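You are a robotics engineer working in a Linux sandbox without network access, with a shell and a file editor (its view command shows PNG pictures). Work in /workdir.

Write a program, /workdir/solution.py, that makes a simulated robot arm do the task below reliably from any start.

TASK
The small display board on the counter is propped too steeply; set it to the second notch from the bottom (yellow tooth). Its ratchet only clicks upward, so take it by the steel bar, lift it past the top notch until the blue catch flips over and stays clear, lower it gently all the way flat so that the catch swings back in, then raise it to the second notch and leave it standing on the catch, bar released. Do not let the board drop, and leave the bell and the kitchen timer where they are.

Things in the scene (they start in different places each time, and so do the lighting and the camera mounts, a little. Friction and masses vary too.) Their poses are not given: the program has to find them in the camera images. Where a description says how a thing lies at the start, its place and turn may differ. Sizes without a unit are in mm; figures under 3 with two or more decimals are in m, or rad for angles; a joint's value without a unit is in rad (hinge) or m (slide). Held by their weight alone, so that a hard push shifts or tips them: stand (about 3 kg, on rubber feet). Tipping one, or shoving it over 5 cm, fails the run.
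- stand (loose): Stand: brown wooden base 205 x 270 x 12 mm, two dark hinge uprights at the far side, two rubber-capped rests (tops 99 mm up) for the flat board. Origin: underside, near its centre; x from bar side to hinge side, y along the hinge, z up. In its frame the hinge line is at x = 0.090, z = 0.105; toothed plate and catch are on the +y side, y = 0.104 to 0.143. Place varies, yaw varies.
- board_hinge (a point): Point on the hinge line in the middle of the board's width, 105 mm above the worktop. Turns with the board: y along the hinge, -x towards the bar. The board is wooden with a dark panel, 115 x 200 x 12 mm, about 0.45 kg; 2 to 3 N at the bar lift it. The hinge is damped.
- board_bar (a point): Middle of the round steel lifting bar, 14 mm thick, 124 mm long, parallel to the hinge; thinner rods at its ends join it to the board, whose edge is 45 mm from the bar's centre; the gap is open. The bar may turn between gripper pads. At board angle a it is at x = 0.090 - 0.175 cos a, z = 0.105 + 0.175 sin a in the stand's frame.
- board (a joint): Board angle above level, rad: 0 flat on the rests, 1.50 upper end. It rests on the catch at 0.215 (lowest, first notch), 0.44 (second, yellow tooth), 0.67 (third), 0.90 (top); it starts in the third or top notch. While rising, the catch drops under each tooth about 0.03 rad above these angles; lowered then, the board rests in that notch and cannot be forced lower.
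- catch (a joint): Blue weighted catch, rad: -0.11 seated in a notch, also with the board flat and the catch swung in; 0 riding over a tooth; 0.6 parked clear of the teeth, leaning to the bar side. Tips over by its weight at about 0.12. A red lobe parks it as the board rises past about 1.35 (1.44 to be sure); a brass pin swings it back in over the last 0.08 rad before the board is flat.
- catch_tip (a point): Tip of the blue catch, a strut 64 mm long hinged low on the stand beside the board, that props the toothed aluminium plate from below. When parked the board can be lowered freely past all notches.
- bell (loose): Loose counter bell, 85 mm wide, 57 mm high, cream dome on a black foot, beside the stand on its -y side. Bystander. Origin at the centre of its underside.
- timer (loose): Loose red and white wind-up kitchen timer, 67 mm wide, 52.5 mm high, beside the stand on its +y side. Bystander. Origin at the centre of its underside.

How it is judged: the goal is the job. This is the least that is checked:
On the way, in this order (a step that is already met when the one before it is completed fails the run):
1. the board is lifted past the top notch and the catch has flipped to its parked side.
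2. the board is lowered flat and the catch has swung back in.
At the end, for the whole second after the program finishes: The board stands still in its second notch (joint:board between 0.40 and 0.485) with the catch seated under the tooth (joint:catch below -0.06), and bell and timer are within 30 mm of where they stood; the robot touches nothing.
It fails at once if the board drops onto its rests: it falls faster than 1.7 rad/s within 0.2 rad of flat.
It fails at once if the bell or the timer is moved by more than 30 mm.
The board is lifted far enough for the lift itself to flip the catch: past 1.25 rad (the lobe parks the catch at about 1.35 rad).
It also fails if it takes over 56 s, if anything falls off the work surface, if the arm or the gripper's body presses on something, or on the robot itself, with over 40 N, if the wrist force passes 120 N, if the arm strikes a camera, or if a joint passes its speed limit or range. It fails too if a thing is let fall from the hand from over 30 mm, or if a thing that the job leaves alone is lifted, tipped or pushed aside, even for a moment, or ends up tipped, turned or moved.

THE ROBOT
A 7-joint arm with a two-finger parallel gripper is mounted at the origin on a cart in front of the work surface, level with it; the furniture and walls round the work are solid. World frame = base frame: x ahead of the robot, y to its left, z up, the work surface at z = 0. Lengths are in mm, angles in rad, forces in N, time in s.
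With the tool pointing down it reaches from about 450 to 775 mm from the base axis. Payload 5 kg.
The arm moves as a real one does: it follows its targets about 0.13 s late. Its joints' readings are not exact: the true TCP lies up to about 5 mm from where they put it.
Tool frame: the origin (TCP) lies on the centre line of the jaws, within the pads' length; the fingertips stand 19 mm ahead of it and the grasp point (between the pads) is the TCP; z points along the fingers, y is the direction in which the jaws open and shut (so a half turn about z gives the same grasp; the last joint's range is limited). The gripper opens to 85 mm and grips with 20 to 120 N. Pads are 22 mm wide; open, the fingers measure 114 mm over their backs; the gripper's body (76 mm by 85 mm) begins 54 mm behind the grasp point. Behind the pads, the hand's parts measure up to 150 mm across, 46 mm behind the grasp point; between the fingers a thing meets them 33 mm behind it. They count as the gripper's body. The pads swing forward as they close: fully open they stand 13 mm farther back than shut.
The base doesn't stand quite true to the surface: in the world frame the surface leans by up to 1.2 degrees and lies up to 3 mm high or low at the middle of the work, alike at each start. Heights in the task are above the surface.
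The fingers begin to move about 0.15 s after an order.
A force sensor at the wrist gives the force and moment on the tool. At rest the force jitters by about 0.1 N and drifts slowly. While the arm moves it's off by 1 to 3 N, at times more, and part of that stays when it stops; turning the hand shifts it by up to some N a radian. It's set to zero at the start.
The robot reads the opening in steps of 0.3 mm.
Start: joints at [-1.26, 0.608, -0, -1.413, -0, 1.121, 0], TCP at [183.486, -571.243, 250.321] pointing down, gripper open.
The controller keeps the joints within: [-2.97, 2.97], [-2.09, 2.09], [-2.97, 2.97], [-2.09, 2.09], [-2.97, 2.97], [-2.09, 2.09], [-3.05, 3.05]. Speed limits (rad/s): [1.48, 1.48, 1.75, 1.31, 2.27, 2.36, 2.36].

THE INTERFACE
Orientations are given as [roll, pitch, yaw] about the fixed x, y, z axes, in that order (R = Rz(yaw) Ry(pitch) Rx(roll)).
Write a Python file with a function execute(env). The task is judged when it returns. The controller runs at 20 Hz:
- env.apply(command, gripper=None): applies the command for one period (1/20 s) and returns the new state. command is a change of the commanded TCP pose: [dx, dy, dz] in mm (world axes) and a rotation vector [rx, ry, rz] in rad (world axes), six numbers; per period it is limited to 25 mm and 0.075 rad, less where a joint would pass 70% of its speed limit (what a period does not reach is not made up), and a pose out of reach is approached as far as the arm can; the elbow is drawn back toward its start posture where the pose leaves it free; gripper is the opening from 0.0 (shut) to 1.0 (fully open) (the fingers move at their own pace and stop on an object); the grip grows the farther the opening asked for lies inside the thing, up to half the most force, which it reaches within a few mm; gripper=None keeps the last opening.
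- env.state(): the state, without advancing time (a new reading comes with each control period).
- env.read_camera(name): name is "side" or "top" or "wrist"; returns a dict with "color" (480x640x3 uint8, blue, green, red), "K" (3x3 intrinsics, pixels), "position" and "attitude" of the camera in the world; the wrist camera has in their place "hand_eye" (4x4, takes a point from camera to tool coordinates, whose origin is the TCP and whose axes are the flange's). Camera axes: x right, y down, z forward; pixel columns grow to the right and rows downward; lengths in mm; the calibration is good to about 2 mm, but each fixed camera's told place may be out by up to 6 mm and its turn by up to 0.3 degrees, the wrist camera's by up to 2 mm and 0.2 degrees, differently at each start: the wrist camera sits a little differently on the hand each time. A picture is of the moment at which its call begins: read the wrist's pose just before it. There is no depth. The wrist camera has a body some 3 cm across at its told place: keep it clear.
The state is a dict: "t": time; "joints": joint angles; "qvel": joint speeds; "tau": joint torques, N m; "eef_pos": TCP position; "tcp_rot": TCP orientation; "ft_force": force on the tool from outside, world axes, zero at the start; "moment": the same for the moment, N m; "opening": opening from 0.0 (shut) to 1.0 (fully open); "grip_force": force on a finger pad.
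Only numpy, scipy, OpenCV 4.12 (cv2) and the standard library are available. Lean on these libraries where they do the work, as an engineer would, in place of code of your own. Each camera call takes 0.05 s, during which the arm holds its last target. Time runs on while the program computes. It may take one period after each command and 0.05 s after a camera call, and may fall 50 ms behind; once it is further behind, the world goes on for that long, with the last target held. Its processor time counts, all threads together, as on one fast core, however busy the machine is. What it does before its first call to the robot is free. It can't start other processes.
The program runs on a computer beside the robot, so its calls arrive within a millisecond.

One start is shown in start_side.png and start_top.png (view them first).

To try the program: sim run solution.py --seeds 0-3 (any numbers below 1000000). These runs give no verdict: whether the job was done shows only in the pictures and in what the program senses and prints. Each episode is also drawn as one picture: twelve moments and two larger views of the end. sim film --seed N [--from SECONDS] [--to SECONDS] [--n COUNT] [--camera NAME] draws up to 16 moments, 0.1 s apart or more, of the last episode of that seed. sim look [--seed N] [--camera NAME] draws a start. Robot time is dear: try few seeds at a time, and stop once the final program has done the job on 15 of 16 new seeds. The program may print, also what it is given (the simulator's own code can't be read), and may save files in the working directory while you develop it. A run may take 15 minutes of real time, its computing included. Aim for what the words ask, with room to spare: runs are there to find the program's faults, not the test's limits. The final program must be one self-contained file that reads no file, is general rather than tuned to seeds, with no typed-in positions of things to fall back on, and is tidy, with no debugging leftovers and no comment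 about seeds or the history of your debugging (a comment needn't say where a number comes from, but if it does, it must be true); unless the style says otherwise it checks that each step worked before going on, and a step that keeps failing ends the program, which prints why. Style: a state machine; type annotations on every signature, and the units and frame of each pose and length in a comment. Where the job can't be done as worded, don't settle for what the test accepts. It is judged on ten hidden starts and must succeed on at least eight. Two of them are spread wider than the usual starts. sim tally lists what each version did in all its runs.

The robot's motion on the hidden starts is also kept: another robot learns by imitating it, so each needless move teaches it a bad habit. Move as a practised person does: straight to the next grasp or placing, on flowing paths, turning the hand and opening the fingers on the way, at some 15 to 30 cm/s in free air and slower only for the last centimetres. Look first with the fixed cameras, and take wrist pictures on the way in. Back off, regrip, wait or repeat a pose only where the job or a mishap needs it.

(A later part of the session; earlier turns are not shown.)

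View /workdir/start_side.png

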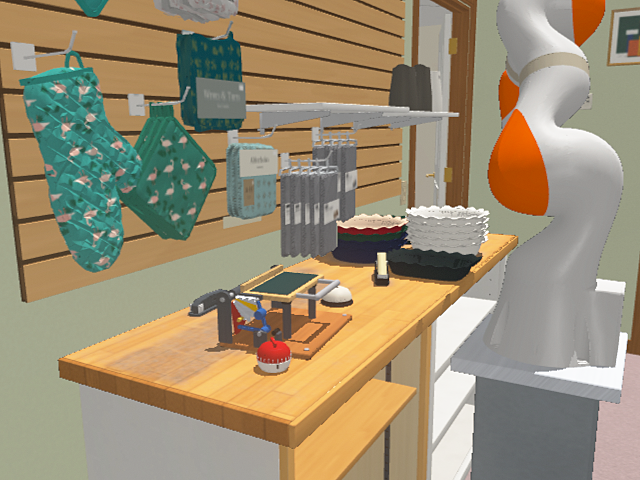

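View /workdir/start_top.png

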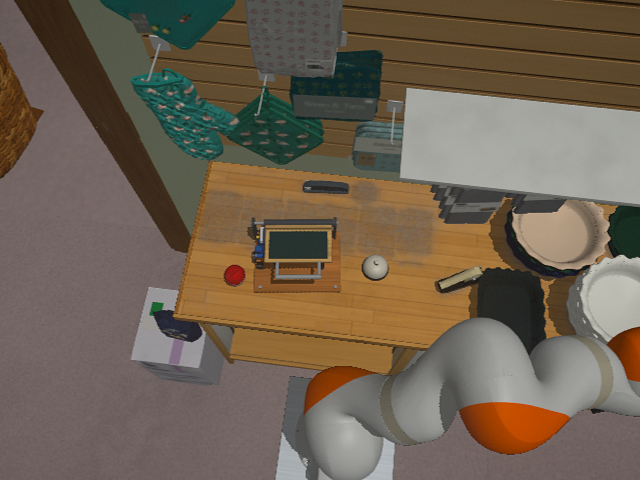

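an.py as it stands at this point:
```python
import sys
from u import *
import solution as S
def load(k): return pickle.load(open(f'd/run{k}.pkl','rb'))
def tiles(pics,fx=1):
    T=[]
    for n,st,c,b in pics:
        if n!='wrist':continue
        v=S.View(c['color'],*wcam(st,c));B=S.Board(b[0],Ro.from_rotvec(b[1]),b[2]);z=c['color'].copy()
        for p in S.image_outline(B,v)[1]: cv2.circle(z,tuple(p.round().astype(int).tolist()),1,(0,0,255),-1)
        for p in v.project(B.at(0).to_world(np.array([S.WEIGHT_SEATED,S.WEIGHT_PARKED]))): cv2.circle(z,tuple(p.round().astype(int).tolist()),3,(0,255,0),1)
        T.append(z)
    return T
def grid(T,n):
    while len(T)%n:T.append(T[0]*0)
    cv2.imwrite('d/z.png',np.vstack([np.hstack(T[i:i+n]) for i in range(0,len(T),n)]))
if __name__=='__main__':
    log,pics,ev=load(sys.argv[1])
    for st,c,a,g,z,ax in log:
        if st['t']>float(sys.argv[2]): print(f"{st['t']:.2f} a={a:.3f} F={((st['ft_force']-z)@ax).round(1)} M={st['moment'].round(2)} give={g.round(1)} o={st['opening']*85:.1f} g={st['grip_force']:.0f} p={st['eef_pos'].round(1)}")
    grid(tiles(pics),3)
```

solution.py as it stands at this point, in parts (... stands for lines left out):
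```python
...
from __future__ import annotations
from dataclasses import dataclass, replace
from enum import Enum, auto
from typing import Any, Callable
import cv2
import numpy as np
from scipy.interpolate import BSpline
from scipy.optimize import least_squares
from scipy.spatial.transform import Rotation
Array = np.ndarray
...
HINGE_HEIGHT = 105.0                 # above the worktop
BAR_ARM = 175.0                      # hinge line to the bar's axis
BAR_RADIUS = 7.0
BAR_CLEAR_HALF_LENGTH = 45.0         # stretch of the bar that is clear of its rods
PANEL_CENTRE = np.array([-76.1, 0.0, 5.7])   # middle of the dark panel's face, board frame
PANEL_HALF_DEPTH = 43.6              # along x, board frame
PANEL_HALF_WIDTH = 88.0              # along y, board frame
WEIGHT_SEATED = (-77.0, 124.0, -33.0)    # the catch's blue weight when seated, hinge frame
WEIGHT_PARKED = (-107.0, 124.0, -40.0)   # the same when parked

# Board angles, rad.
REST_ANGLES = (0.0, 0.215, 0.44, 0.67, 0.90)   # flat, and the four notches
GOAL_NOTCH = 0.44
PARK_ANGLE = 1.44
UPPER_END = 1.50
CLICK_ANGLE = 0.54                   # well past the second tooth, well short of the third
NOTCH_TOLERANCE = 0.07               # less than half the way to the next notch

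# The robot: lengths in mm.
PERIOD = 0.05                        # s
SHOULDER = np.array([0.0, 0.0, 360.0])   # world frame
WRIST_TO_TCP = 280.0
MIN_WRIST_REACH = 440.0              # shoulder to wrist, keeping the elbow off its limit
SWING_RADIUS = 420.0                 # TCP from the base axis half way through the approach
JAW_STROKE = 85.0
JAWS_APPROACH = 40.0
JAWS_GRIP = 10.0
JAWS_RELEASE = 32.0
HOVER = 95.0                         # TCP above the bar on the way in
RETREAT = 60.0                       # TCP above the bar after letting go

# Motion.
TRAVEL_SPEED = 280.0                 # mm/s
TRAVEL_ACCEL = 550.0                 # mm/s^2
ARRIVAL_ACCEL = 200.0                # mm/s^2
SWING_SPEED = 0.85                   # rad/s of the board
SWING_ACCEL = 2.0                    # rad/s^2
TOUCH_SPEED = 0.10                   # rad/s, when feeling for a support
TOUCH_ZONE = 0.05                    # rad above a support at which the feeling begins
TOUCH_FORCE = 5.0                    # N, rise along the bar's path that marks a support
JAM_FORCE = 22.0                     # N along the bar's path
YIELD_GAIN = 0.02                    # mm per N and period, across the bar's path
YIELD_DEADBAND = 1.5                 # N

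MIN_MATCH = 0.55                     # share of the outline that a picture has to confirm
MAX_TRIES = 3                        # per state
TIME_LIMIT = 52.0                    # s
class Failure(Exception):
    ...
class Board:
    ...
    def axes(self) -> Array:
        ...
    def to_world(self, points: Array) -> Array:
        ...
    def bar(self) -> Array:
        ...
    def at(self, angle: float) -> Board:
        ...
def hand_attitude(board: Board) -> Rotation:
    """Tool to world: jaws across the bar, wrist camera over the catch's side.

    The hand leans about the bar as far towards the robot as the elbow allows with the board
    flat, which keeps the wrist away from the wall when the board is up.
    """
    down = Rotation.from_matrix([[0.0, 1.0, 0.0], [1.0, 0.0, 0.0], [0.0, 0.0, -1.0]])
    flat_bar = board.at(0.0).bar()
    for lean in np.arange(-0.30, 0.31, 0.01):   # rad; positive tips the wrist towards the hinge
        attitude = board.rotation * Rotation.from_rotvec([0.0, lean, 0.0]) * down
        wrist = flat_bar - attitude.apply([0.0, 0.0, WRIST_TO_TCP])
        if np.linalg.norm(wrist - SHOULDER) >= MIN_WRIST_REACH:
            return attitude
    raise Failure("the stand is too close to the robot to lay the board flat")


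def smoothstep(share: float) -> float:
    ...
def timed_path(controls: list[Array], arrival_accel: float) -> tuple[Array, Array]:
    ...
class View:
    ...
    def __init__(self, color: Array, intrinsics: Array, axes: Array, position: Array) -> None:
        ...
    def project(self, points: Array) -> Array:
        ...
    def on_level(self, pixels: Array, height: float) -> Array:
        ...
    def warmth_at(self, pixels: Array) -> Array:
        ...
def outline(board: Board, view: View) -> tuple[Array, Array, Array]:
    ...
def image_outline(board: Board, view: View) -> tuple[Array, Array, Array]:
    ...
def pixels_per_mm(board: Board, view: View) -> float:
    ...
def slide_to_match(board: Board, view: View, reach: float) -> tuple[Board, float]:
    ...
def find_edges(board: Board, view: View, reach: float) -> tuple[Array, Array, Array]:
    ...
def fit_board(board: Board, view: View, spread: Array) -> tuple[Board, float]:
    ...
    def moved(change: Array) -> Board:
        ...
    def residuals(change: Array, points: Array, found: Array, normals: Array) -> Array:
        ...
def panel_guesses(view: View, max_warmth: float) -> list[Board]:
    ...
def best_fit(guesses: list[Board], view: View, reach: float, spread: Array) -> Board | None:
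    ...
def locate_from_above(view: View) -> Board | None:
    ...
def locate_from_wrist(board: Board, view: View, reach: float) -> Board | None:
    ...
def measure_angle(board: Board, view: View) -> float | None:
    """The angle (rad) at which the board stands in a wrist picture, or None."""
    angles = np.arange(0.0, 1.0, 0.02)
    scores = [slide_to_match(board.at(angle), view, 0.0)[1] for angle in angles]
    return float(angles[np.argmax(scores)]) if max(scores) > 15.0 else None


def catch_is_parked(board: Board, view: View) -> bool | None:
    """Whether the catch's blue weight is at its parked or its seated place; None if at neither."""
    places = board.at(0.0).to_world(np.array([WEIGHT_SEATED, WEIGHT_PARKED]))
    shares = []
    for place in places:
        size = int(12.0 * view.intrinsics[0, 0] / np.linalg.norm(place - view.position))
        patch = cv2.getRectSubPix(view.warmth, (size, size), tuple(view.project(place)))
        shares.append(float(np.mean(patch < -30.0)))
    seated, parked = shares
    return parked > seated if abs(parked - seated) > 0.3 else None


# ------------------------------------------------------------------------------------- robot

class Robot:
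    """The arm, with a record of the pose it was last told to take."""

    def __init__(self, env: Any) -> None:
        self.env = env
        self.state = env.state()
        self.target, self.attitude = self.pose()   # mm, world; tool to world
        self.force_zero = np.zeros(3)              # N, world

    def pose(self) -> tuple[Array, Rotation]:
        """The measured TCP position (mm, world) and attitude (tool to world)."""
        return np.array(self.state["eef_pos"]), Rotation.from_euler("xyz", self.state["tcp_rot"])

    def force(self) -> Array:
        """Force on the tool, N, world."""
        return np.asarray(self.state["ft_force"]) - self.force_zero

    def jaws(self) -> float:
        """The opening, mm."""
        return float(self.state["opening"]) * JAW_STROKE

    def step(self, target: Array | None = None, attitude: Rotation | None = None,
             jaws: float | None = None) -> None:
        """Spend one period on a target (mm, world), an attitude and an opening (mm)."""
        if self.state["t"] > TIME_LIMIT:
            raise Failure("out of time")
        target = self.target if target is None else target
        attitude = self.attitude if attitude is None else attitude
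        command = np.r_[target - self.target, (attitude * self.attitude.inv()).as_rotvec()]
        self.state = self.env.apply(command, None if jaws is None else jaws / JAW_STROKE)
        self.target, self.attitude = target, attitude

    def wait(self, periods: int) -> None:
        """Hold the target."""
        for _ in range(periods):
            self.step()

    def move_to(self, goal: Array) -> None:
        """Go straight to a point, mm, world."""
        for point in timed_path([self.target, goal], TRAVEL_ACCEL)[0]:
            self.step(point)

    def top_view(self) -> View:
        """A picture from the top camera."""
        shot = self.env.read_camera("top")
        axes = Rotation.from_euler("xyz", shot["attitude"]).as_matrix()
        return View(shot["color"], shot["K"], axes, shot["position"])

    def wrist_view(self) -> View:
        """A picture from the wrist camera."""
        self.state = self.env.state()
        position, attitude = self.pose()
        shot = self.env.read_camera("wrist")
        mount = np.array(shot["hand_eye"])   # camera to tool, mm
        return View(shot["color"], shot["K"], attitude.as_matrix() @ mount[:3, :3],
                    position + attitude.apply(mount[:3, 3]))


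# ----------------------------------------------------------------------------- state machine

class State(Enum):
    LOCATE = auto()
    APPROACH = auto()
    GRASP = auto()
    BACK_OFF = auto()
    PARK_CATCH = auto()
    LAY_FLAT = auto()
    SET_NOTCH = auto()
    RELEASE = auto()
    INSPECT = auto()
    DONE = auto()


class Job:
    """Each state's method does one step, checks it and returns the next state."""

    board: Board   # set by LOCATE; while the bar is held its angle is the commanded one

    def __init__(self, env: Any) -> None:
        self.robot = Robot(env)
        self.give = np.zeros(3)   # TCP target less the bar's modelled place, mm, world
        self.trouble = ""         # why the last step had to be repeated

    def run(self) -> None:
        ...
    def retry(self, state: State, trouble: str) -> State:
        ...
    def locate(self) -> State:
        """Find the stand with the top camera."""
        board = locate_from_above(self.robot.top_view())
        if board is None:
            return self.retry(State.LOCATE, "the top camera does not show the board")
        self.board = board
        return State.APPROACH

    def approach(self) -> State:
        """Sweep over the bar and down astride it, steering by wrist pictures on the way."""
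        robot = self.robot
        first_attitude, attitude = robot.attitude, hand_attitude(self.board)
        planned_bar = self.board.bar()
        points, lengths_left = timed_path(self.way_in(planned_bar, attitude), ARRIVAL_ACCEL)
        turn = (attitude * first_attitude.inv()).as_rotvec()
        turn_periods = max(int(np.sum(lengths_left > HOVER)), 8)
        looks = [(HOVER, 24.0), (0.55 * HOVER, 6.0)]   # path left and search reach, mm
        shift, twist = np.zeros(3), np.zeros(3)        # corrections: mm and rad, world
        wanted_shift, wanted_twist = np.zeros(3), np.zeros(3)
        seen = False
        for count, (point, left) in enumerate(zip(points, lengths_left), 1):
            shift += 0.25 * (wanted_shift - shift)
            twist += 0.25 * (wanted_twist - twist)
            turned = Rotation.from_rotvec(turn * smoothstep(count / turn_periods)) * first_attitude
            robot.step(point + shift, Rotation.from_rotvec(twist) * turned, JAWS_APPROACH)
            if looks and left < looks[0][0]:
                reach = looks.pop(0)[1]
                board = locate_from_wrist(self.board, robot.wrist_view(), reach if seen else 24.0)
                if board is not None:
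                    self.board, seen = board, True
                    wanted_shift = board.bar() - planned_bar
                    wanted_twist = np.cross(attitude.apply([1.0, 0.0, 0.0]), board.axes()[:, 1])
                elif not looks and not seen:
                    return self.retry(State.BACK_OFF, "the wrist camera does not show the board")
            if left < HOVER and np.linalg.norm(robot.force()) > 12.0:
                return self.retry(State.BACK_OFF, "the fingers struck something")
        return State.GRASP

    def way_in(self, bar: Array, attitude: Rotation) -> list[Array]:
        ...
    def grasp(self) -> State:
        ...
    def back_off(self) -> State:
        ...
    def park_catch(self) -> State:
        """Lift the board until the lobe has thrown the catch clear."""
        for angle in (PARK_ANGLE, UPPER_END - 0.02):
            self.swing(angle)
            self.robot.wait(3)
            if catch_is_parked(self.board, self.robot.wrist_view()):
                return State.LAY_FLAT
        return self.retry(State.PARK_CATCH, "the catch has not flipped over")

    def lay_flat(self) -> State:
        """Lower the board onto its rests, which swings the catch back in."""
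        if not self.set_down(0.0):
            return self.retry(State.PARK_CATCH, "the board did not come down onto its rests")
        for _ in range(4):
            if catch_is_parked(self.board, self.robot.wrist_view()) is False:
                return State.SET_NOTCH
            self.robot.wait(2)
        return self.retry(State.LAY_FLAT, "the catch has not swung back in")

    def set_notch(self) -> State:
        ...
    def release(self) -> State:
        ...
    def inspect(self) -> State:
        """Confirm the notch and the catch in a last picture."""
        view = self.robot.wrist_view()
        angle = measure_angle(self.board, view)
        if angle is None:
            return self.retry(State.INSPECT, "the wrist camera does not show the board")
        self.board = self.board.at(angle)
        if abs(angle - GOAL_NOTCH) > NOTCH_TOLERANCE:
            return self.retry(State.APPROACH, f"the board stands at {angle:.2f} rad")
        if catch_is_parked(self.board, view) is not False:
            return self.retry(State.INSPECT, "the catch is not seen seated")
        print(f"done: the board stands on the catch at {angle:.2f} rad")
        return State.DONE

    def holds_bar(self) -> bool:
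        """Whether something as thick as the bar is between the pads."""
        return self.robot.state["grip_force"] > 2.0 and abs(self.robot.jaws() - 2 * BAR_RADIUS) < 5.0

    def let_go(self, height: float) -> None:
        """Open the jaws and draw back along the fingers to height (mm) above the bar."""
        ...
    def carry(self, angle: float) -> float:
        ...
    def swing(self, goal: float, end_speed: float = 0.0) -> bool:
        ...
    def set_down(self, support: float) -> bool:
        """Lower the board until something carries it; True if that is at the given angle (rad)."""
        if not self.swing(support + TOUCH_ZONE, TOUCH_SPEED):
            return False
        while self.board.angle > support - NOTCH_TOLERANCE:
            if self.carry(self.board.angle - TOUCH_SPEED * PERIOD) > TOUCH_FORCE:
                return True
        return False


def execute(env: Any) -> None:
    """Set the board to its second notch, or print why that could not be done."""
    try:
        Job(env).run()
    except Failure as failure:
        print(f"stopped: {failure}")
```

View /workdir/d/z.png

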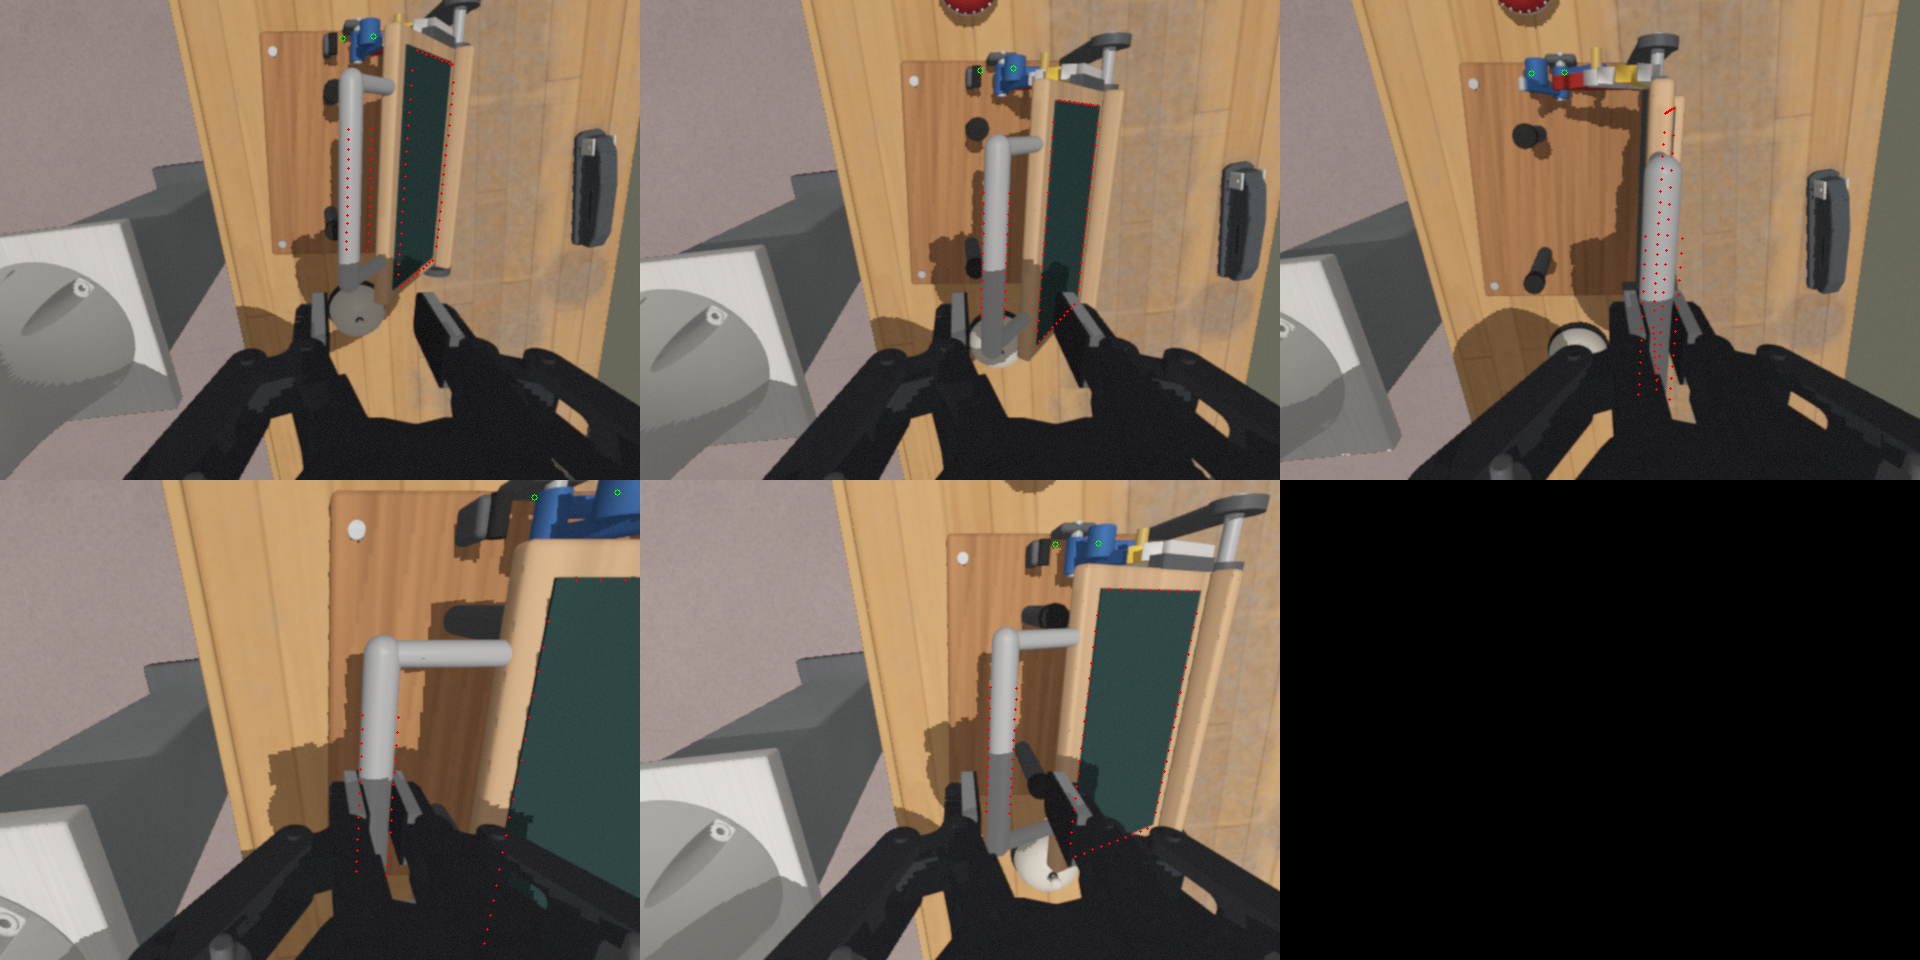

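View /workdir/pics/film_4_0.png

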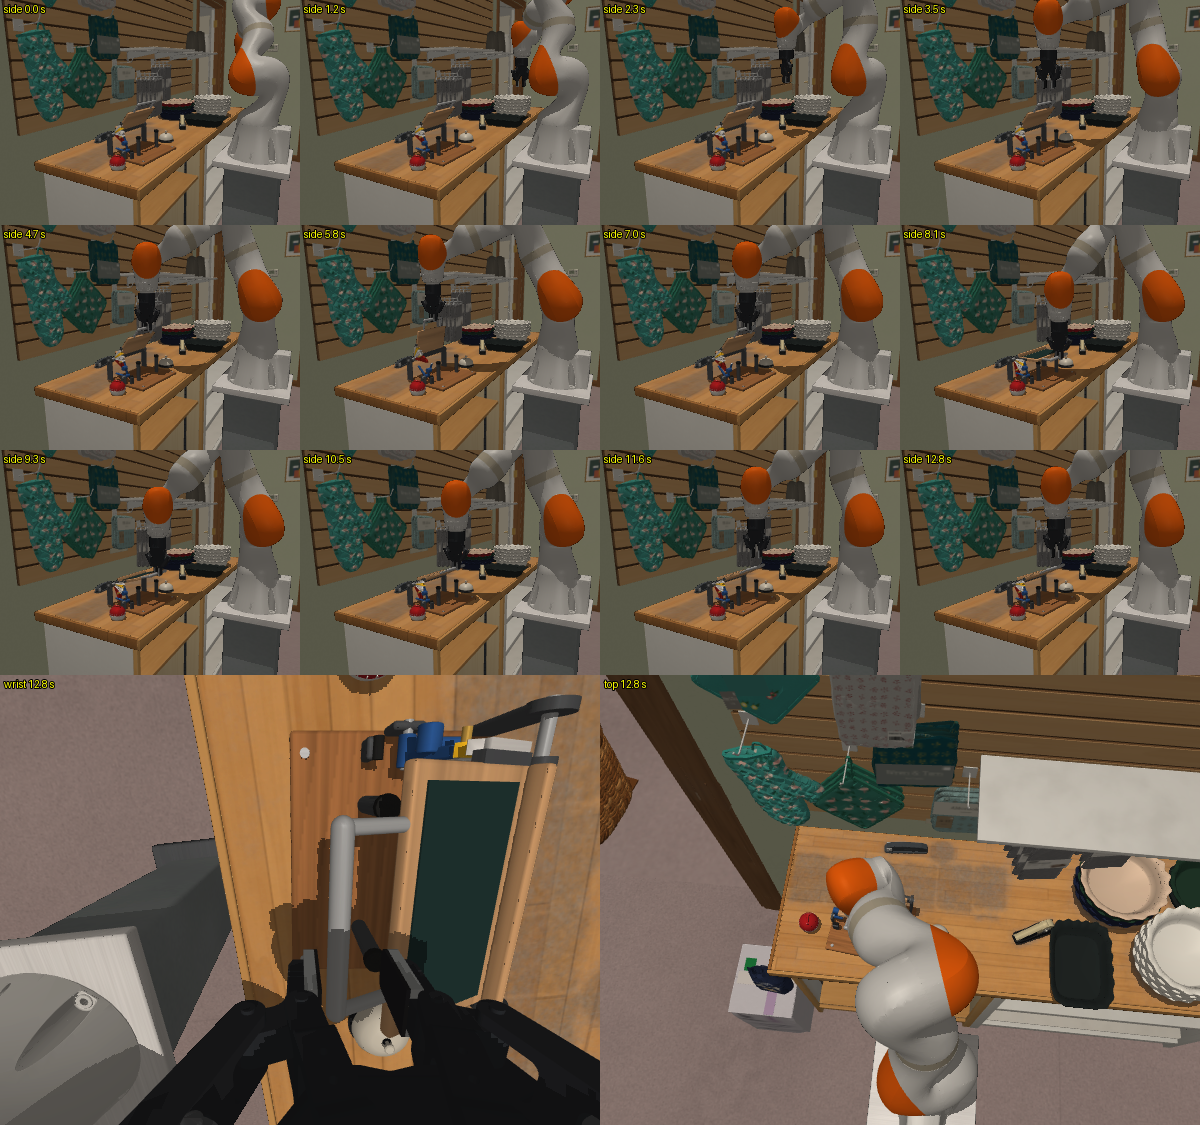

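```bash
cd /workdir; python3 - <<'E'
s=open('solution.py').read()
def rep(a,b):
    global s
    assert a in s,a
    s=s.replace(a,b)
def between(a,b,new):
    global s
    i=s.index(a);j=s.index(b,i);s=s[:i]+new+s[j:]
between("WEIGHT_SEATED =","\n# Board angles",'''WEIGHT_SEATED = np.array([-78.0, 124.0, -33.0])    # the catch's blue weight, seated, hinge frame
WEIGHT_PARKED = np.array([-108.0, 124.0, -40.0])   # the same, parked
''')
rep("JAWS_GRIP = 10.0\n","JAWS_GRIP = 12.5                     # a light pinch, in which the bar can turn\n")
rep("TOUCH_SPEED = 0.10 ","TOUCH_SPEED = 0.06 ")
rep("TOUCH_ZONE = 0.05  ","TOUCH_ZONE = 0.035 ")
rep("MIN_WRIST_REACH = 440.0              # shoulder to wrist, keeping the elbow off its limit\n","""EASY_WRIST_REACH = 440.0             # shoulder to wrist with the elbow well off its limit
MIN_WRIST_REACH = 415.0              # the same with the elbow all but at its limit
""")
rep("""    for lean in np.arange(-0.30, 0.31, 0.01): ""","""    for lean in np.linspace(-0.30, 0.35, 66): """)
rep("""        wrist = flat_bar - attitude.apply([0.0, 0.0, WRIST_TO_TCP])
        if np.linalg.norm(wrist - SHOULDER) >= MIN_WRIST_REACH:
            return attitude
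    raise Failure("the stand is too close to the robot to lay the board flat")
""","""        reach = np.linalg.norm(flat_bar - attitude.apply([0.0, 0.0, WRIST_TO_TCP]) - SHOULDER)
        if reach >= EASY_WRIST_REACH:
            break
    if reach < MIN_WRIST_REACH:
        raise Failure("the stand is too close to the robot to lay the board flat")
    return attitude
""")
between("def catch_is_parked","# -------------------------------------------------------------------------------------",'''class CatchWatch:
    """Follows the catch's blue weight in the side camera, from a picture in which it is seated."""

    def __init__(self, board: Board, view: View) -> None:
        seated, parked = view.project(board.at(0.0).to_world(np.array([WEIGHT_SEATED, WEIGHT_PARKED])))
        self.scale = pixels_per_mm(board, view)
        self.centre = (seated + parked) / 2   # pixels
        self.stroke = parked - seated         # pixels
        self.seated = self.find_weight(view)

    def find_weight(self, view: View) -> Array | None:
        """Pixel of the thickest blue part near the catch, or None if nothing there is blue."""
        half = int(45.0 * self.scale)
        patch = cv2.getRectSubPix(view.warmth, (2 * half + 1, 2 * half + 1), tuple(self.centre))
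        coolest, _, pixel, _ = cv2.minMaxLoc(cv2.GaussianBlur(patch, (0, 0), 5.0 * self.scale))
        return self.centre + pixel - half if coolest < -10.0 else None

    def shows(self, view: View, parked: bool) -> bool:
        """Whether the picture shows the catch parked or, with parked False, swung in."""
        pixel = self.find_weight(view)
        if pixel is None:
            return False
        share = (pixel - self.seated) @ self.stroke / (self.stroke @ self.stroke)
        return bool(share > 0.6 if parked else share < 0.4)


''')
rep('''    def top_view(self) -> View:
        """A picture from the top camera."""
        shot = self.env.read_camera("top")''','''    def fixed_view(self, name: str) -> View:
        """A picture from the top or the side camera."""
        shot = self.env.read_camera(name)''')
between('''        """Find the stand with''',"    def approach",'''        """Find the stand with the top camera and its catch with the side camera."""
        board = locate_from_above(self.robot.fixed_view("top"))
        if board is None:
            return self.retry(State.LOCATE, "the top camera does not show the board")
        self.board = board
        self.catch = CatchWatch(board, self.robot.fixed_view("side"))
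        if self.catch.seated is None:
            return self.retry(State.LOCATE, "the side camera does not show the catch")
        return State.APPROACH

''')
rep("    board: Board   # set by LOCATE; while the bar is held its angle is the commanded one\n","    board: Board        # set by LOCATE; while the bar is held its angle is the commanded one\n    catch: CatchWatch   # set by LOCATE\n")
rep('''            self.robot.wait(3)
            if catch_is_parked(self.board, self.robot.wrist_view()):''','''            if self.see_catch(parked=True):''')
rep('''        for _ in range(4):
            if catch_is_parked(self.board, self.robot.wrist_view()) is False:
                return State.SET_NOTCH
            self.robot.wait(2)
        return self.retry(State.LAY_FLAT, "the catch has not swung back in")
''','''        if not self.see_catch(parked=False):
            return self.retry(State.LAY_FLAT, "the catch has not swung back in")
        return State.SET_NOTCH
''')
rep('''        view = self.robot.wrist_view()
        angle = measure_angle(self.board, view)''','''        angle = measure_angle(self.board, self.robot.wrist_view())''')
rep("if catch_is_parked(self.board, view) is not False:","if not self.see_catch(parked=False):")
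rep("in a last picture","in the cameras")
rep('''    def holds_bar(''','''    def see_catch(self, parked: bool) -> bool:
        """Watch for up to half a second for the catch to be parked, or swung in."""
        return any(self.catch.shows(self.robot.fixed_view("side"), parked) for _ in range(10))

    def holds_bar(''')
between('''        if not self.swing(support + TOUCH_ZONE''',"\n\ndef execute",'''        step = TOUCH_SPEED * PERIOD
        supported = not self.swing(min(support + TOUCH_ZONE, self.board.angle), TOUCH_SPEED)
        while not supported and self.board.angle > support - NOTCH_TOLERANCE:
            supported = self.carry(self.board.angle - step) > TOUCH_FORCE
        self.carry(self.board.angle + LAG_PERIODS * step)   # take back what the arm had yet to do
        return supported and abs(self.board.angle - support) < NOTCH_TOLERANCE
''')
rep("SHOULDER =","LAG_PERIODS = 3                      # by which the arm trails its target\nSHOULDER =")
open('solution.py','w').write(s)
E
cat > an2.py <<'E'
import sys
from an import *
T=[]
for k in sys.argv[1:]:
    log,pics,ev=load(k);sd=[p for p in pics if p[0]=='side'];b=sd[0][3];B=S.Board(b[0],Ro.from_rotvec(b[1]),b[2])
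    V=[S.View(p[2]['color'],*cam(p[2])) for p in sd];w=S.CatchWatch(B,V[0]);o=[]
    for p,v in zip(sd,V):
        px=w.find_weight(v);o.append((round(p[1]['t'],2),round(float((px-w.seated)@w.stroke/(w.stroke@w.stroke)),2),int(cv2.GaussianBlur(v.warmth,(0,0),5*w.scale)[int(px[1]),int(px[0])])))
    last={};
    for p,v in zip(sd,V): last[round(p[3][2],3)]=v
    for v in ([V[0]]+[v for (p,v,q) in zip(sd[1:],V[1:],sd[2:]+[None]) if q is None or q[1]['t']-p[1]['t']>.3]+[V[-1]]*3)[:4]:
        x,y=(w.centre-[45,50]).astype(int);z=cv2.resize(v.color[y:y+80,x:x+80],None,fx=3,fy=3,interpolation=cv2.INTER_CUBIC);cv2.circle(z,tuple(((w.find_weight(v)-[x,y]+.5)*3).astype(int).tolist()),2,(0,255,0),-1);T.append(z)
    t={e[0]:e[1] for e in ev};F=np.array([[st['t'],*((st['ft_force']-z)@ax),st['grip_force'],a] for st,c,a,g,z,ax in log]);h=F[(F[:,0]>t['grasp'])&(F[:,0]<=t['set_notch'])]
    fl=F[(F[:,0]>t['lay_flat']-.4)&(F[:,0]<t['lay_flat']+.2)];run=h[(h[:,5]<.035)&(h[:,0]<t['lay_flat']-.3)]
    q=np.array([l[0]['joints'] for l in log]);lean=(Ro.from_euler('xyz',log[-1][0]['tcp_rot']).apply([0,0,-1])@B.rotation.as_matrix())[0]
    print(k,'catch',o,'|stroke|',np.linalg.norm(w.stroke).round(1),f"\n   rad {abs(h[:,1]).max():.0f} ax {abs(h[:,2]).max():.0f} flatpk {fl[:,3].max():.0f} run {run[:,3].max() if len(run) else 0:.1f} grip {h[:,4].min():.0f}-{h[:,4].max():.0f} q4 {q[:,3].min():.2f} q6 {q[:,5].max():.2f} lean {lean:.2f}")
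grid(T,8)
E
cat solution.py wrap.txt > dev.py; sim run dev.py --seeds 22;sim run dev.py --seeds 29; python3 an.py 1 4.3 | cut -c1-120|awk 'NR%2';  python3 an2.py 1 2
```

View /workdir/d/z.png

```text
seed 22: ran (15.9 s)
  peaks (forces smoothed over 0.04 s; joint_speed as a share of its limit): {'wrist_N': 41.7, 'joint_speed': 0.46}
  printed:
    the fingers missed the bar; going to BACK_OFF
    done: the board stands on the catch at 0.46 rad
    locate t=0.10 h=[582.  227.6 105. ] e=[-0.     0.     0.217] a=0.000 give=[0. 0. 0.] jaws=85.1 gf=0
    approach t=4.30 h=[581.8 232.7 110.1] e=[ 0.007 -0.007  0.226] a=0.000 give=[0. 0. 0.] jaws=39.9 gf=0
    grasp t=4.70 h=[581.8 232.7 110.1] e=[ 0.007 -0.007  0.226] a=0.000 give=[ 9.  -3.8  3.5] jaws=13.0 gf=23
    back_off t=5.80 h=[581.8 232.7 110.1] e=[ 0.007 -0.007  0.226] a=0.000 give=[ 9.  -3.8  3.5] jaws=31.9 gf=0
    approach t=7.05 h=[588.3 234.7 109.9] e=[ 0.005 -0.009  0.228] a=0.000 give=[ 9.  -3.8  3.5] jaws=39.9 gf=0
    grasp t=7.45 h=[588.3 234.7 109.9] e=[ 0.005 -0.009  0.228] a=0.000 give=[-0. -0. -0.] jaws=13.0 gf=24
    park_catch t=9.95 h=[588.3 234.7 109.9] e=[ 0.005 -0.009  0.228] a=1.440 give=[-2.4 -0.5  3.9] jaws=13.0 gf=22
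    lay_flat t=12.15 h=[588.3 234.7 109.9] e=[ 0.005 -0.009  0.228] a=0.041 give=[-0.7 -0.2  3.7] jaws=13.0 gf=24
    set_notch t=13.60 h=[588.3 234.7 109.9] e=[ 0.005 -0.009  0.228] a=0.481 give=[-2.3 -0.5  4.7] jaws=13.0 gf=20
    release t=14.50 h=[588.3 234.7 109.9] e=[ 0.005 -0.009  0.228] a=0.481 give=[-2.3 -0.5  4.7] jaws=31.9 gf=0
    inspect t=14.60 h=[588.3 234.7 109.9] e=[ 0.005 -0.009  0.228] a=0.460 give=[-2.3 -0.5  4.7] jaws=31.9 gf=0
    log 1
seed 22 drawn, picture: /workdir/pics/film_5_22.png
1 run
seed 29: ran (14.45 s)
  peaks (forces smoothed over 0.04 s; joint_speed as a share of its limit): {'wrist_N': 19.49, 'joint_speed': 0.43}
  printed:
    done: the board stands on the catch at 0.42 rad
    locate t=0.10 h=[515.1 257.4 105. ] e=[-0.    -0.    -0.006] a=0.900 give=[0. 0. 0.] jaws=85.1 gf=0
    approach t=4.55 h=[521.7 256.4 109.2] e=[ 0.002 -0.013 -0.011] a=0.900 give=[0. 0. 0.] jaws=39.9 gf=0
    grasp t=4.95 h=[521.7 256.4 109.2] e=[ 0.002 -0.013 -0.011] a=0.900 give=[-0.   0.   0.2] jaws=13.0 gf=24
    park_catch t=6.05 h=[521.7 256.4 109.2] e=[ 0.002 -0.013 -0.011] a=1.440 give=[-0.6 -0.   2.4] jaws=13.0 gf=23
    lay_flat t=9.20 h=[521.7 256.4 109.2] e=[ 0.002 -0.013 -0.011] a=-0.016 give=[-1.6  0.5  2.5] jaws=13.0 gf=27
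    set_notch t=12.10 h=[521.7 256.4 109.2] e=[ 0.002 -0.013 -0.011] a=0.400 give=[-0.1  0.6  1.8] jaws=13.0 gf=28
    release t=13.05 h=[521.7 256.4 109.2] e=[ 0.002 -0.013 -0.011] a=0.400 give=[-0.1  0.6  1.8] jaws=31.9 gf=0
    inspect t=13.15 h=[521.7 256.4 109.2] e=[ 0.002 -0.013 -0.011] a=0.420 give=[-0.1  0.6  1.8] jaws=31.9 gf=0
    log 2
seed 29 drawn, picture: /workdir/pics/film_6_29.png
1 run
4.35 a=0.000 F=[ 0.8 -0.2  0. ] M=[ 0.01  0.03 -0.02] give=[0. 0. 0.] o=39.9 g=0 p=[420.2 189.7 113.1]
4.45 a=0.000 F=[0.6 0.2 0.1] M=[ 0.01  0.03 -0.01] give=[0. 0. 0.] o=39.9 g=0 p=[420.2 189.7 112.3]
4.55 a=0.000 F=[-24.3   0.9  11.2] M=[-0.76  4.64 -0.02] give=[ 9.  -3.8  3.5] o=26.9 g=11 p=[420.1 189.6 112.1]
4.65 a=0.000 F=[ 1.4 -0.6  6.4] M=[-0.2  -0.32 -0.  ] give=[ 9.  -3.8  3.5] o=13.3 g=14 p=[419.3 189.3 111.9]
4.75 a=0.000 F=[-9.8 -0.6  9.1] M=[-0.59  1.88  0.  ] give=[ 9.  -3.8  3.5] o=13.0 g=23 p=[419.7 189.5 112. ]
4.85 a=0.000 F=[-9.7  0.1  9.2] M=[-0.46  1.97 -0.01] give=[ 9.  -3.8  3.5] o=13.0 g=23 p=[419.7 189.5 112. ]
4.95 a=0.000 F=[-0.3  0.2  0.1] M=[ 0.02  0.02 -0.02] give=[ 9.  -3.8  3.5] o=26.3 g=0 p=[420.3 189.7 112.1]
5.05 a=0.000 F=[-0.   0.1 -0.5] M=[ 0.01  0.03 -0.03] give=[ 9.  -3.8  3.5] o=31.9 g=0 p=[420.3 189.7 112.3]
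5.15 a=0.000 F=[-0.3  0.1 -1.3] M=[ 0.01  0.03 -0.03] give=[ 9.  -3.8  3.5] o=31.9 g=0 p=[419.8 189.8 114.8]
5.25 a=0.000 F=[ 0.1  0.1 -1. ] M=[ 0.    0.02 -0.01] give=[ 9.  -3.8  3.5] o=31.9 g=0 p=[419.  189.9 121.6]
5.35 a=0.000 F=[ 0.2 -0.3 -1.3] M=[ 0.    0.02 -0.01] give=[ 9.  -3.8  3.5] o=31.9 g=0 p=[417.5 190.2 133.4]
5.45 a=0.000 F=[-0.1  0.  -0.5] M=[ 0.    0.03 -0.01] give=[ 9.  -3.8  3.5] o=31.9 g=0 p=[415.4 190.8 150. ]
5.55 a=0.000 F=[0.7 0.3 1. ] M=[ 0.    0.03 -0.01] give=[ 9.  -3.8  3.5] o=31.9 g=0 p=[413.2 191.4 168.5]
5.65 a=0.000 F=[-0.1  0.1  0.8] M=[-0.01  0.03 -0.02] give=[ 9.  -3.8  3.5] o=31.9 g=0 p=[411.2 191.9 184.1]
5.75 a=0.000 F=[0.2 0.1 1.2] M=[ 0.01  0.03 -0.02] give=[ 9.  -3.8  3.5] o=31.9 g=0 p=[409.7 192.2 195. ]
5.85 a=0.000 F=[-0.1 -0.2  0.9] M=[-0.    0.02 -0.01] give=[ 9.  -3.8  3.5] o=31.9 g=0 p=[408.8 192.4 201. ]
6.00 a=0.000 F=[-0.9  0.4  1.1] M=[-0.    0.05 -0.01] give=[ 9.  -3.8  3.5] o=37.8 g=0 p=[408.7 192.5 202.1]
6.10 a=0.000 F=[-1.   0.   1.1] M=[ 0.01  0.05 -0.01] give=[ 9.  -3.8  3.5] o=39.9 g=0 p=[410.6 192.9 197.6]
6.20 a=0.000 F=[ 0.2 -0.3  1.2] M=[ 0.01  0.04 -0.01] give=[ 9.  -3.8  3.5] o=39.9 g=0 p=[412.4 193.2 187.7]
6.30 a=0.000 F=[ 0.3 -0.3  1.1] M=[ 0.    0.02 -0.02] give=[ 9.  -3.8  3.5] o=39.9 g=0 p=[414.  193.6 173.9]
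6.45 a=0.000 F=[-0.8 -0.1  1.1] M=[ 0.    0.05 -0.01] give=[ 9.  -3.8  3.5] o=39.9 g=0 p=[415.2 194.  156.7]
6.55 a=0.000 F=[-0.6  0.5  0. ] M=[-0.    0.05 -0.01] give=[ 9.  -3.8  3.5] o=39.9 g=0 p=[416.  194.4 145.8]
6.65 a=0.000 F=[-0.1 -0.3 -0.1] M=[ 0.01  0.04 -0.02] give=[ 9.  -3.8  3.5] o=39.9 g=0 p=[416.5 194.6 135. ]
6.75 a=0.000 F=[-0.4 -0.1 -0.3] M=[ 0.01  0.04 -0.01] give=[ 9.  -3.8  3.5] o=39.9 g=0 p=[417.  194.8 125.9]
6.85 a=0.000 F=[-0.1 -0.8 -0.7] M=[-0.01  0.03 -0.01] give=[ 9.  -3.8  3.5] o=39.9 g=0 p=[417.3 195.  118.7]
6.95 a=0.000 F=[ 0.2  0.3 -0.2] M=[ 0.01  0.06 -0.02] give=[ 9.  -3.8  3.5] o=39.9 g=0 p=[417.6 195.1 113.3]
7.05 a=0.000 F=[-0.   0.2 -0.7] M=[ 0.01  0.03 -0.02] give=[ 9.  -3.8  3.5] o=39.9 g=0 p=[417.7 195.2 110. ]
7.15 a=0.000 F=[-0.4 -0.1  0. ] M=[0.   0.05 0.  ] give=[ 9.  -3.8  3.5] o=39.9 g=0 p=[417.8 195.2 108.6]
7.25 a=0.000 F=[ 0.1  0.  -0.1] M=[0.01 0.05 0.  ] give=[-0. -0. -0.] o=34.0 g=0 p=[417.8 195.2 108.2]
7.35 a=0.000 F=[-0.  -0.1 -0.3] M=[-0.01  0.05 -0.  ] give=[-0. -0. -0.] o=19.2 g=0 p=[417.9 195.2 108.1]
7.45 a=0.000 F=[ 2.1 -0.4  0.7] M=[ 0.02 -0.37 -0.03] give=[-0. -0. -0.] o=13.0 g=24 p=[418.1 195.3 108.2]
7.55 a=0.015 F=[ 2.7 -0.6 -2.8] M=[-0.02 -0.51 -0.03] give=[ 0. -0. -0.] o=13.0 g=24 p=[418.  195.2 108.4]
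7.65 a=0.050 F=[ 3.5  0.3 -4. ] M=[ 0.01 -0.49 -0.05] give=[ 0.1  0.  -0. ] o=13.0 g=24 p=[418.  195.2 110.8]
7.75 a=0.105 F=[ 4.   0.9 -4.6] M=[ 0.05 -0.23 -0.05] give=[ 0.2  0.  -0. ] o=13.0 g=23 p=[418.2 195.2 116.3]
7.85 a=0.180 F=[ 2.1  0.7 -4.2] M=[ 0.17  0.05 -0.02] give=[ 0.3  0.1 -0. ] o=13.0 g=23 p=[418.9 195.3 125.2]
7.95 a=0.265 F=[ 0.1  1.6 -3.8] M=[ 0.1   0.54 -0.02] give=[ 0.3  0.1 -0. ] o=13.0 g=23 p=[420.4 195.6 137.3]
8.05 a=0.350 F=[-2.2  2.1 -3.3] M=[ 0.07  1.07 -0.03] give=[ 0.3  0.1 -0. ] o=13.0 g=23 p=[423.2 196.1 151.1]
8.15 a=0.435 F=[-5.1  2.  -3.7] M=[-0.01  1.59 -0.01] give=[ 0.2  0.1 -0. ] o=13.0 g=23 p=[427.1 197.  165.1]
8.25 a=0.520 F=[-7.5  2.4 -3.3] M=[-0.13  2.06 -0.03] give=[0.1 0.  0.1] o=13.0 g=23 p=[432.1 198.1 178.9]
8.35 a=0.605 F=[-10.6   0.9  -5.1] M=[-0.37  2.64 -0.01] give=[-0.1  0.   0.2] o=13.0 g=23 p=[438.1 199.4 192.3]
8.45 a=0.690 F=[-11.    1.4  -5.3] M=[-0.41  2.66 -0.01] give=[-0.4 -0.   0.4] o=13.0 g=23 p=[445.3 201.  205.2]
8.55 a=0.775 F=[-13.3   0.9  -5.2] M=[-0.49  2.83 -0.03] give=[-0.7 -0.1  0.7] o=13.0 g=23 p=[453.5 202.8 217.5]
8.65 a=0.860 F=[-14.4   1.3  -4.6] M=[-0.61  2.96 -0.02] give=[-1.  -0.2  1.1] o=13.0 g=23 p=[462.6 204.9 229.1]
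8.75 a=0.945 F=[-17.    0.8  -5.6] M=[-0.69  3.13 -0.02] give=[-1.3 -0.3  1.5] o=13.0 g=23 p=[472.6 207.2 239.9]
8.85 a=1.030 F=[-21.6  -0.2  -5.3] M=[-0.84  3.44 -0.  ] give=[-1.6 -0.3  2. ] o=13.0 g=23 p=[483.4 209.6 249.9]
8.95 a=1.115 F=[-13.4  -0.4  -2.7] M=[-0.57  2.19 -0.03] give=[-2.  -0.4  2.8] o=13.0 g=23 p=[495.1 212.3 259.1]
9.05 a=1.200 F=[-12.5  -0.   -5.3] M=[-0.55  2.1  -0.02] give=[-2.2 -0.5  3.1] o=13.0 g=22 p=[507.5 215.2 267.1]
9.15 a=1.284 F=[-5.5  0.6 -2.8] M=[-0.33  1.27 -0.01] give=[-2.3 -0.5  3.5] o=13.0 g=22 p=[520.6 218.2 273.9]
9.25 a=1.353 F=[-2.7  0.8 -0.5] M=[-0.22  0.85 -0.01] give=[-2.3 -0.5  3.7] o=13.0 g=22 p=[533.7 221.2 279.3]
9.35 a=1.402 F=[-4.4 -0.6 -2.6] M=[-0.25  1.01 -0.02] give=[-2.3 -0.5  3.7] o=13.0 g=22 p=[545.2 223.8 282.9]
9.45 a=1.431 F=[-2.6  0.3 -1. ] M=[-0.19  0.87 -0.03] give=[-2.4 -0.5  3.8] o=13.0 g=22 p=[553.8 225.8 285.1]
9.55 a=1.440 F=[-4.4  0.6 -1.3] M=[-0.22  0.86 -0.03] give=[-2.4 -0.5  3.8] o=13.0 g=22 p=[559.2 227.  286.2]
10.00 a=1.435 F=[-1.6  0.4 -1.5] M=[-0.04  0.71 -0.01] give=[-2.4 -0.5  3.9] o=13.0 g=22 p=[562.2 227.7 286.8]
10.10 a=1.410 F=[-0.8  0.1  0.1] M=[-0.07  0.55 -0.02] give=[-2.4 -0.5  3.9] o=13.0 g=22 p=[561.2 227.5 286.6]
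10.20 a=1.365 F=[2.  0.2 1. ] M=[-0.    0.17 -0.01] give=[-2.4 -0.5  3.9] o=13.0 g=22 p=[557.5 226.6 285.9]
10.30 a=1.300 F=[ 3.9 -0.5  2. ] M=[ 0.15 -0.48 -0.02] give=[-2.4 -0.5  3.9] o=13.0 g=22 p=[550.7 225.1 284.5]
10.40 a=1.218 F=[0.9 0.  2.5] M=[ 0.12 -0.63 -0.03] give=[-2.3 -0.5  3.8] o=13.0 g=22 p=[540.8 222.8 282. ]
10.50 a=1.133 F=[-1.6  0.3  3. ] M=[ 0.05 -0.38 -0.04] give=[-2.3 -0.5  3.8] o=13.0 g=22 p=[528.4 220.  277.9]
10.60 a=1.048 F=[-2.4 -0.5  2.3] M=[ 0.05 -0.37 -0.03] give=[-2.3 -0.5  3.8] o=13.0 g=22 p=[515.3 217.  272.3]
10.70 a=0.963 F=[-1.8  0.1  2.7] M=[ 0.05 -0.26 -0.04] give=[-2.4 -0.5  3.8] o=13.0 g=22 p=[502.5 214.1 265.5]
10.80 a=0.878 F=[-3.2 -0.3  2.5] M=[ 0.05 -0.14 -0.02] give=[-2.4 -0.5  3.8] o=13.0 g=22 p=[490.2 211.3 257.6]
10.90 a=0.793 F=[-2.3  0.1  1.5] M=[ 0.06 -0.22 -0.01] give=[-2.4 -0.5  3.9] o=13.0 g=21 p=[478.6 208.6 248.7]
11.00 a=0.708 F=[-0.5 -0.4  0.6] M=[ 0.07 -0.33 -0.03] give=[-2.4 -0.5  3.9] o=13.0 g=21 p=[467.7 206.2 238.8]
11.10 a=0.623 F=[-0.1  0.6  1.1] M=[ 0.06 -0.29 -0.02] give=[-2.4 -0.5  3.9] o=13.0 g=21 p=[457.8 203.9 228. ]
11.20 a=0.538 F=[-0.5  0.6  0.9] M=[-0.01 -0.12 -0.03] give=[-2.4 -0.5  3.9] o=13.0 g=21 p=[448.8 201.9 216.4]
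11.30 a=0.453 F=[ 1.  -0.2  1.2] M=[ 0.04 -0.37 -0.05] give=[-2.4 -0.5  3.9] o=13.0 g=21 p=[440.8 200.1 204. ]
11.40 a=0.368 F=[ 2.  -0.5  0.9] M=[ 0.06 -0.59 -0.04] give=[-2.4 -0.5  3.9] o=13.0 g=20 p=[433.9 198.5 191. ]
11.50 a=0.283 F=[ 6.  -0.5 -0.5] M=[ 0.13 -1.17 -0.03] give=[-2.3 -0.5  3.9] o=13.0 g=20 p=[428.2 197.3 177.4]
11.60 a=0.198 F=[ 6.3 -0.4 -1. ] M=[ 0.12 -1.48 -0.04] give=[-2.2 -0.5  3.8] o=13.0 g=20 p=[423.7 196.3 163.5]
11.70 a=0.127 F=[ 8.7 -2.  -1. ] M=[ 0.18 -1.99 -0.04] give=[-2.  -0.4  3.8] o=13.0 g=20 p=[420.5 195.7 149.4]
11.80 a=0.076 F=[12.1 -2.1 -1.2] M=[ 0.26 -2.4  -0.05] give=[-1.6 -0.4  3.8] o=13.0 g=20 p=[418.7 195.3 137.1]
11.90 a=0.045 F=[10.5 -1.3 -0.1] M=[ 0.36 -2.34 -0.03] give=[-1.2 -0.3  3.7] o=13.0 g=20 p=[417.9 195.2 127.7]
12.00 a=0.035 F=[ 9.8 -1.1  0.6] M=[ 0.38 -2.33 -0.02] give=[-0.9 -0.2  3.7] o=13.0 g=20 p=[417.8 195.2 121.7]
12.10 a=0.041 F=[-4.4 -1.3 44.7] M=[-0.24  0.05 -0.01] give=[-0.7 -0.2  3.7] o=13.0 g=24 p=[417.9 195.3 119.5]
12.25 a=0.056 F=[ 0.3 -0.  21.5] M=[ 0.05 -0.37 -0.02] give=[-0.8 -0.2  3.7] o=13.0 g=22 p=[417.9 195.3 119.9]
12.35 a=0.091 F=[ 7.6  0.9 -3.2] M=[ 0.54 -1.36  0.01] give=[-0.7 -0.2  3.7] o=13.0 g=20 p=[417.9 195.3 121.9]
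12.45 a=0.146 F=[ 4.9  1.6 -3.7] M=[ 0.52 -0.56  0.02] give=[-0.5 -0.1  3.7] o=13.0 g=20 p=[418.1 195.3 127.3]
12.55 a=0.221 F=[-0.1  2.7 -4.3] M=[ 0.36  0.5  -0.01] give=[-0.4 -0.1  3.7] o=13.0 g=20 p=[418.9 195.4 136. ]
12.65 a=0.306 F=[-6.8  2.4 -4.6] M=[ 0.15  2.03 -0.  ] give=[-0.4 -0.1  3.7] o=13.0 g=20 p=[420.5 195.7 147.9]
12.75 a=0.390 F=[-9.5  1.  -5. ] M=[-0.3   2.43  0.  ] give=[-0.7 -0.1  3.8] o=13.0 g=20 p=[423.6 196.3 161.5]
12.85 a=0.457 F=[-10.6  -0.2  -4.7] M=[-0.62  2.44  0.  ] give=[-1.  -0.1  3.9] o=13.0 g=20 p=[427.8 197.1 175.1]
12.95 a=0.505 F=[-10.1  -0.6  -3.7] M=[-0.64  2.5  -0.  ] give=[-1.3 -0.2  4.1] o=13.0 g=20 p=[432.1 198.1 186.4]
13.05 a=0.532 F=[-10.5  -0.2  -4. ] M=[-0.65  2.57 -0.01] give=[-1.6 -0.3  4.3] o=13.0 g=19 p=[435.5 198.8 194.6]
13.15 a=0.540 F=[-10.1   0.2  -3.3] M=[-0.51  2.46  0.01] give=[-1.9 -0.4  4.4] o=13.0 g=19 p=[437.7 199.3 199.6]
13.25 a=0.525 F=[-6.9  0.2 -2.5] M=[-0.39  1.81  0.  ] give=[-2.2 -0.4  4.6] o=13.0 g=19 p=[438.5 199.5 201.6]
13.35 a=0.494 F=[-1.8  0.  -1.8] M=[-0.22  0.74 -0.01] give=[-2.3 -0.4  4.7] o=13.0 g=19 p=[437.6 199.3 200.2]
13.45 a=0.476 F=[-0.5 -1.   2.4] M=[-0.15 -0.22 -0.03] give=[-2.3 -0.4  4.7] o=13.0 g=19 p=[435.8 199.  196.7]
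13.55 a=0.472 F=[-2.4 -1.4  9.5] M=[-0.16 -0.65 -0.02] give=[-2.3 -0.4  4.7] o=13.0 g=20 p=[434.8 198.7 194.3]
13.65 a=0.481 F=[-3.  -1.8 10.8] M=[-0.18 -0.67 -0.02] give=[-2.3 -0.5  4.7] o=13.0 g=20 p=[434.5 198.7 193.7]
13.75 a=0.481 F=[-2.6 -1.3  9.4] M=[-0.2  -0.53 -0.04] give=[-2.3 -0.5  4.7] o=13.0 g=20 p=[434.7 198.7 194.1]
13.85 a=0.481 F=[-0.   0.6 -0.1] M=[ 0.    0.07 -0.01] give=[-2.3 -0.5  4.7] o=26.0 g=0 p=[434.3 198.7 193.9]
13.95 a=0.481 F=[ 0.   0.6 -0.1] M=[ 0.01  0.05 -0.02] give=[-2.3 -0.5  4.7] o=31.9 g=0 p=[434.3 198.6 194.2]
14.05 a=0.481 F=[ 0.3 -0.  -1. ] M=[-0.01  0.05 -0.  ] give=[-2.3 -0.5  4.7] o=31.9 g=0 p=[434.2 198.6 196.7]
14.15 a=0.481 F=[ 0.5  0.4 -0.8] M=[ 0.    0.04 -0.02] give=[-2.3 -0.5  4.7] o=31.9 g=0 p=[434.1 198.5 203.8]
14.25 a=0.481 F=[-0.2  1.  -0.5] M=[ 0.01  0.05 -0.  ] give=[-2.3 -0.5  4.7] o=31.9 g=0 p=[434.1 198.4 215.7]
14.35 a=0.481 F=[ 0.  -0.2  0.2] M=[-0.02  0.04  0.01] give=[-2.3 -0.5  4.7] o=31.9 g=0 p=[434.2 198.4 229.6]
14.45 a=0.481 F=[0.3 0.  1.3] M=[-0.01  0.04 -0.02] give=[-2.3 -0.5  4.7] o=31.9 g=0 p=[434.1 198.3 240.5]
1 catch [(0.05, 0.0, -46), (9.6, 0.58, -33), (9.65, 0.58, -33), (9.7, 0.58, -33), (9.75, 0.58, -33), (9.8, 0.58, -33), (9.85, 0.58, -33), (9.9, 0.64, -37), (12.1, -0.24, -46), (14.55, -0.31, -40)] |stroke| 15.4 
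   rad 23 ax 3 flatpk 45 run -0.1 grip 19-24 q4 -2.09 q6 1.14 lean -0.05
2 catch [(0.05, 0.0, -69), (6.0, 0.8, -69), (9.15, 0.0, -73), (13.1, -0.03, -76)] |stroke| 15.2 
   rad 20 ax 4 flatpk 21 run 0.8 grip 23-28 q4 -1.99 q6 1.24 lean 0.06
```

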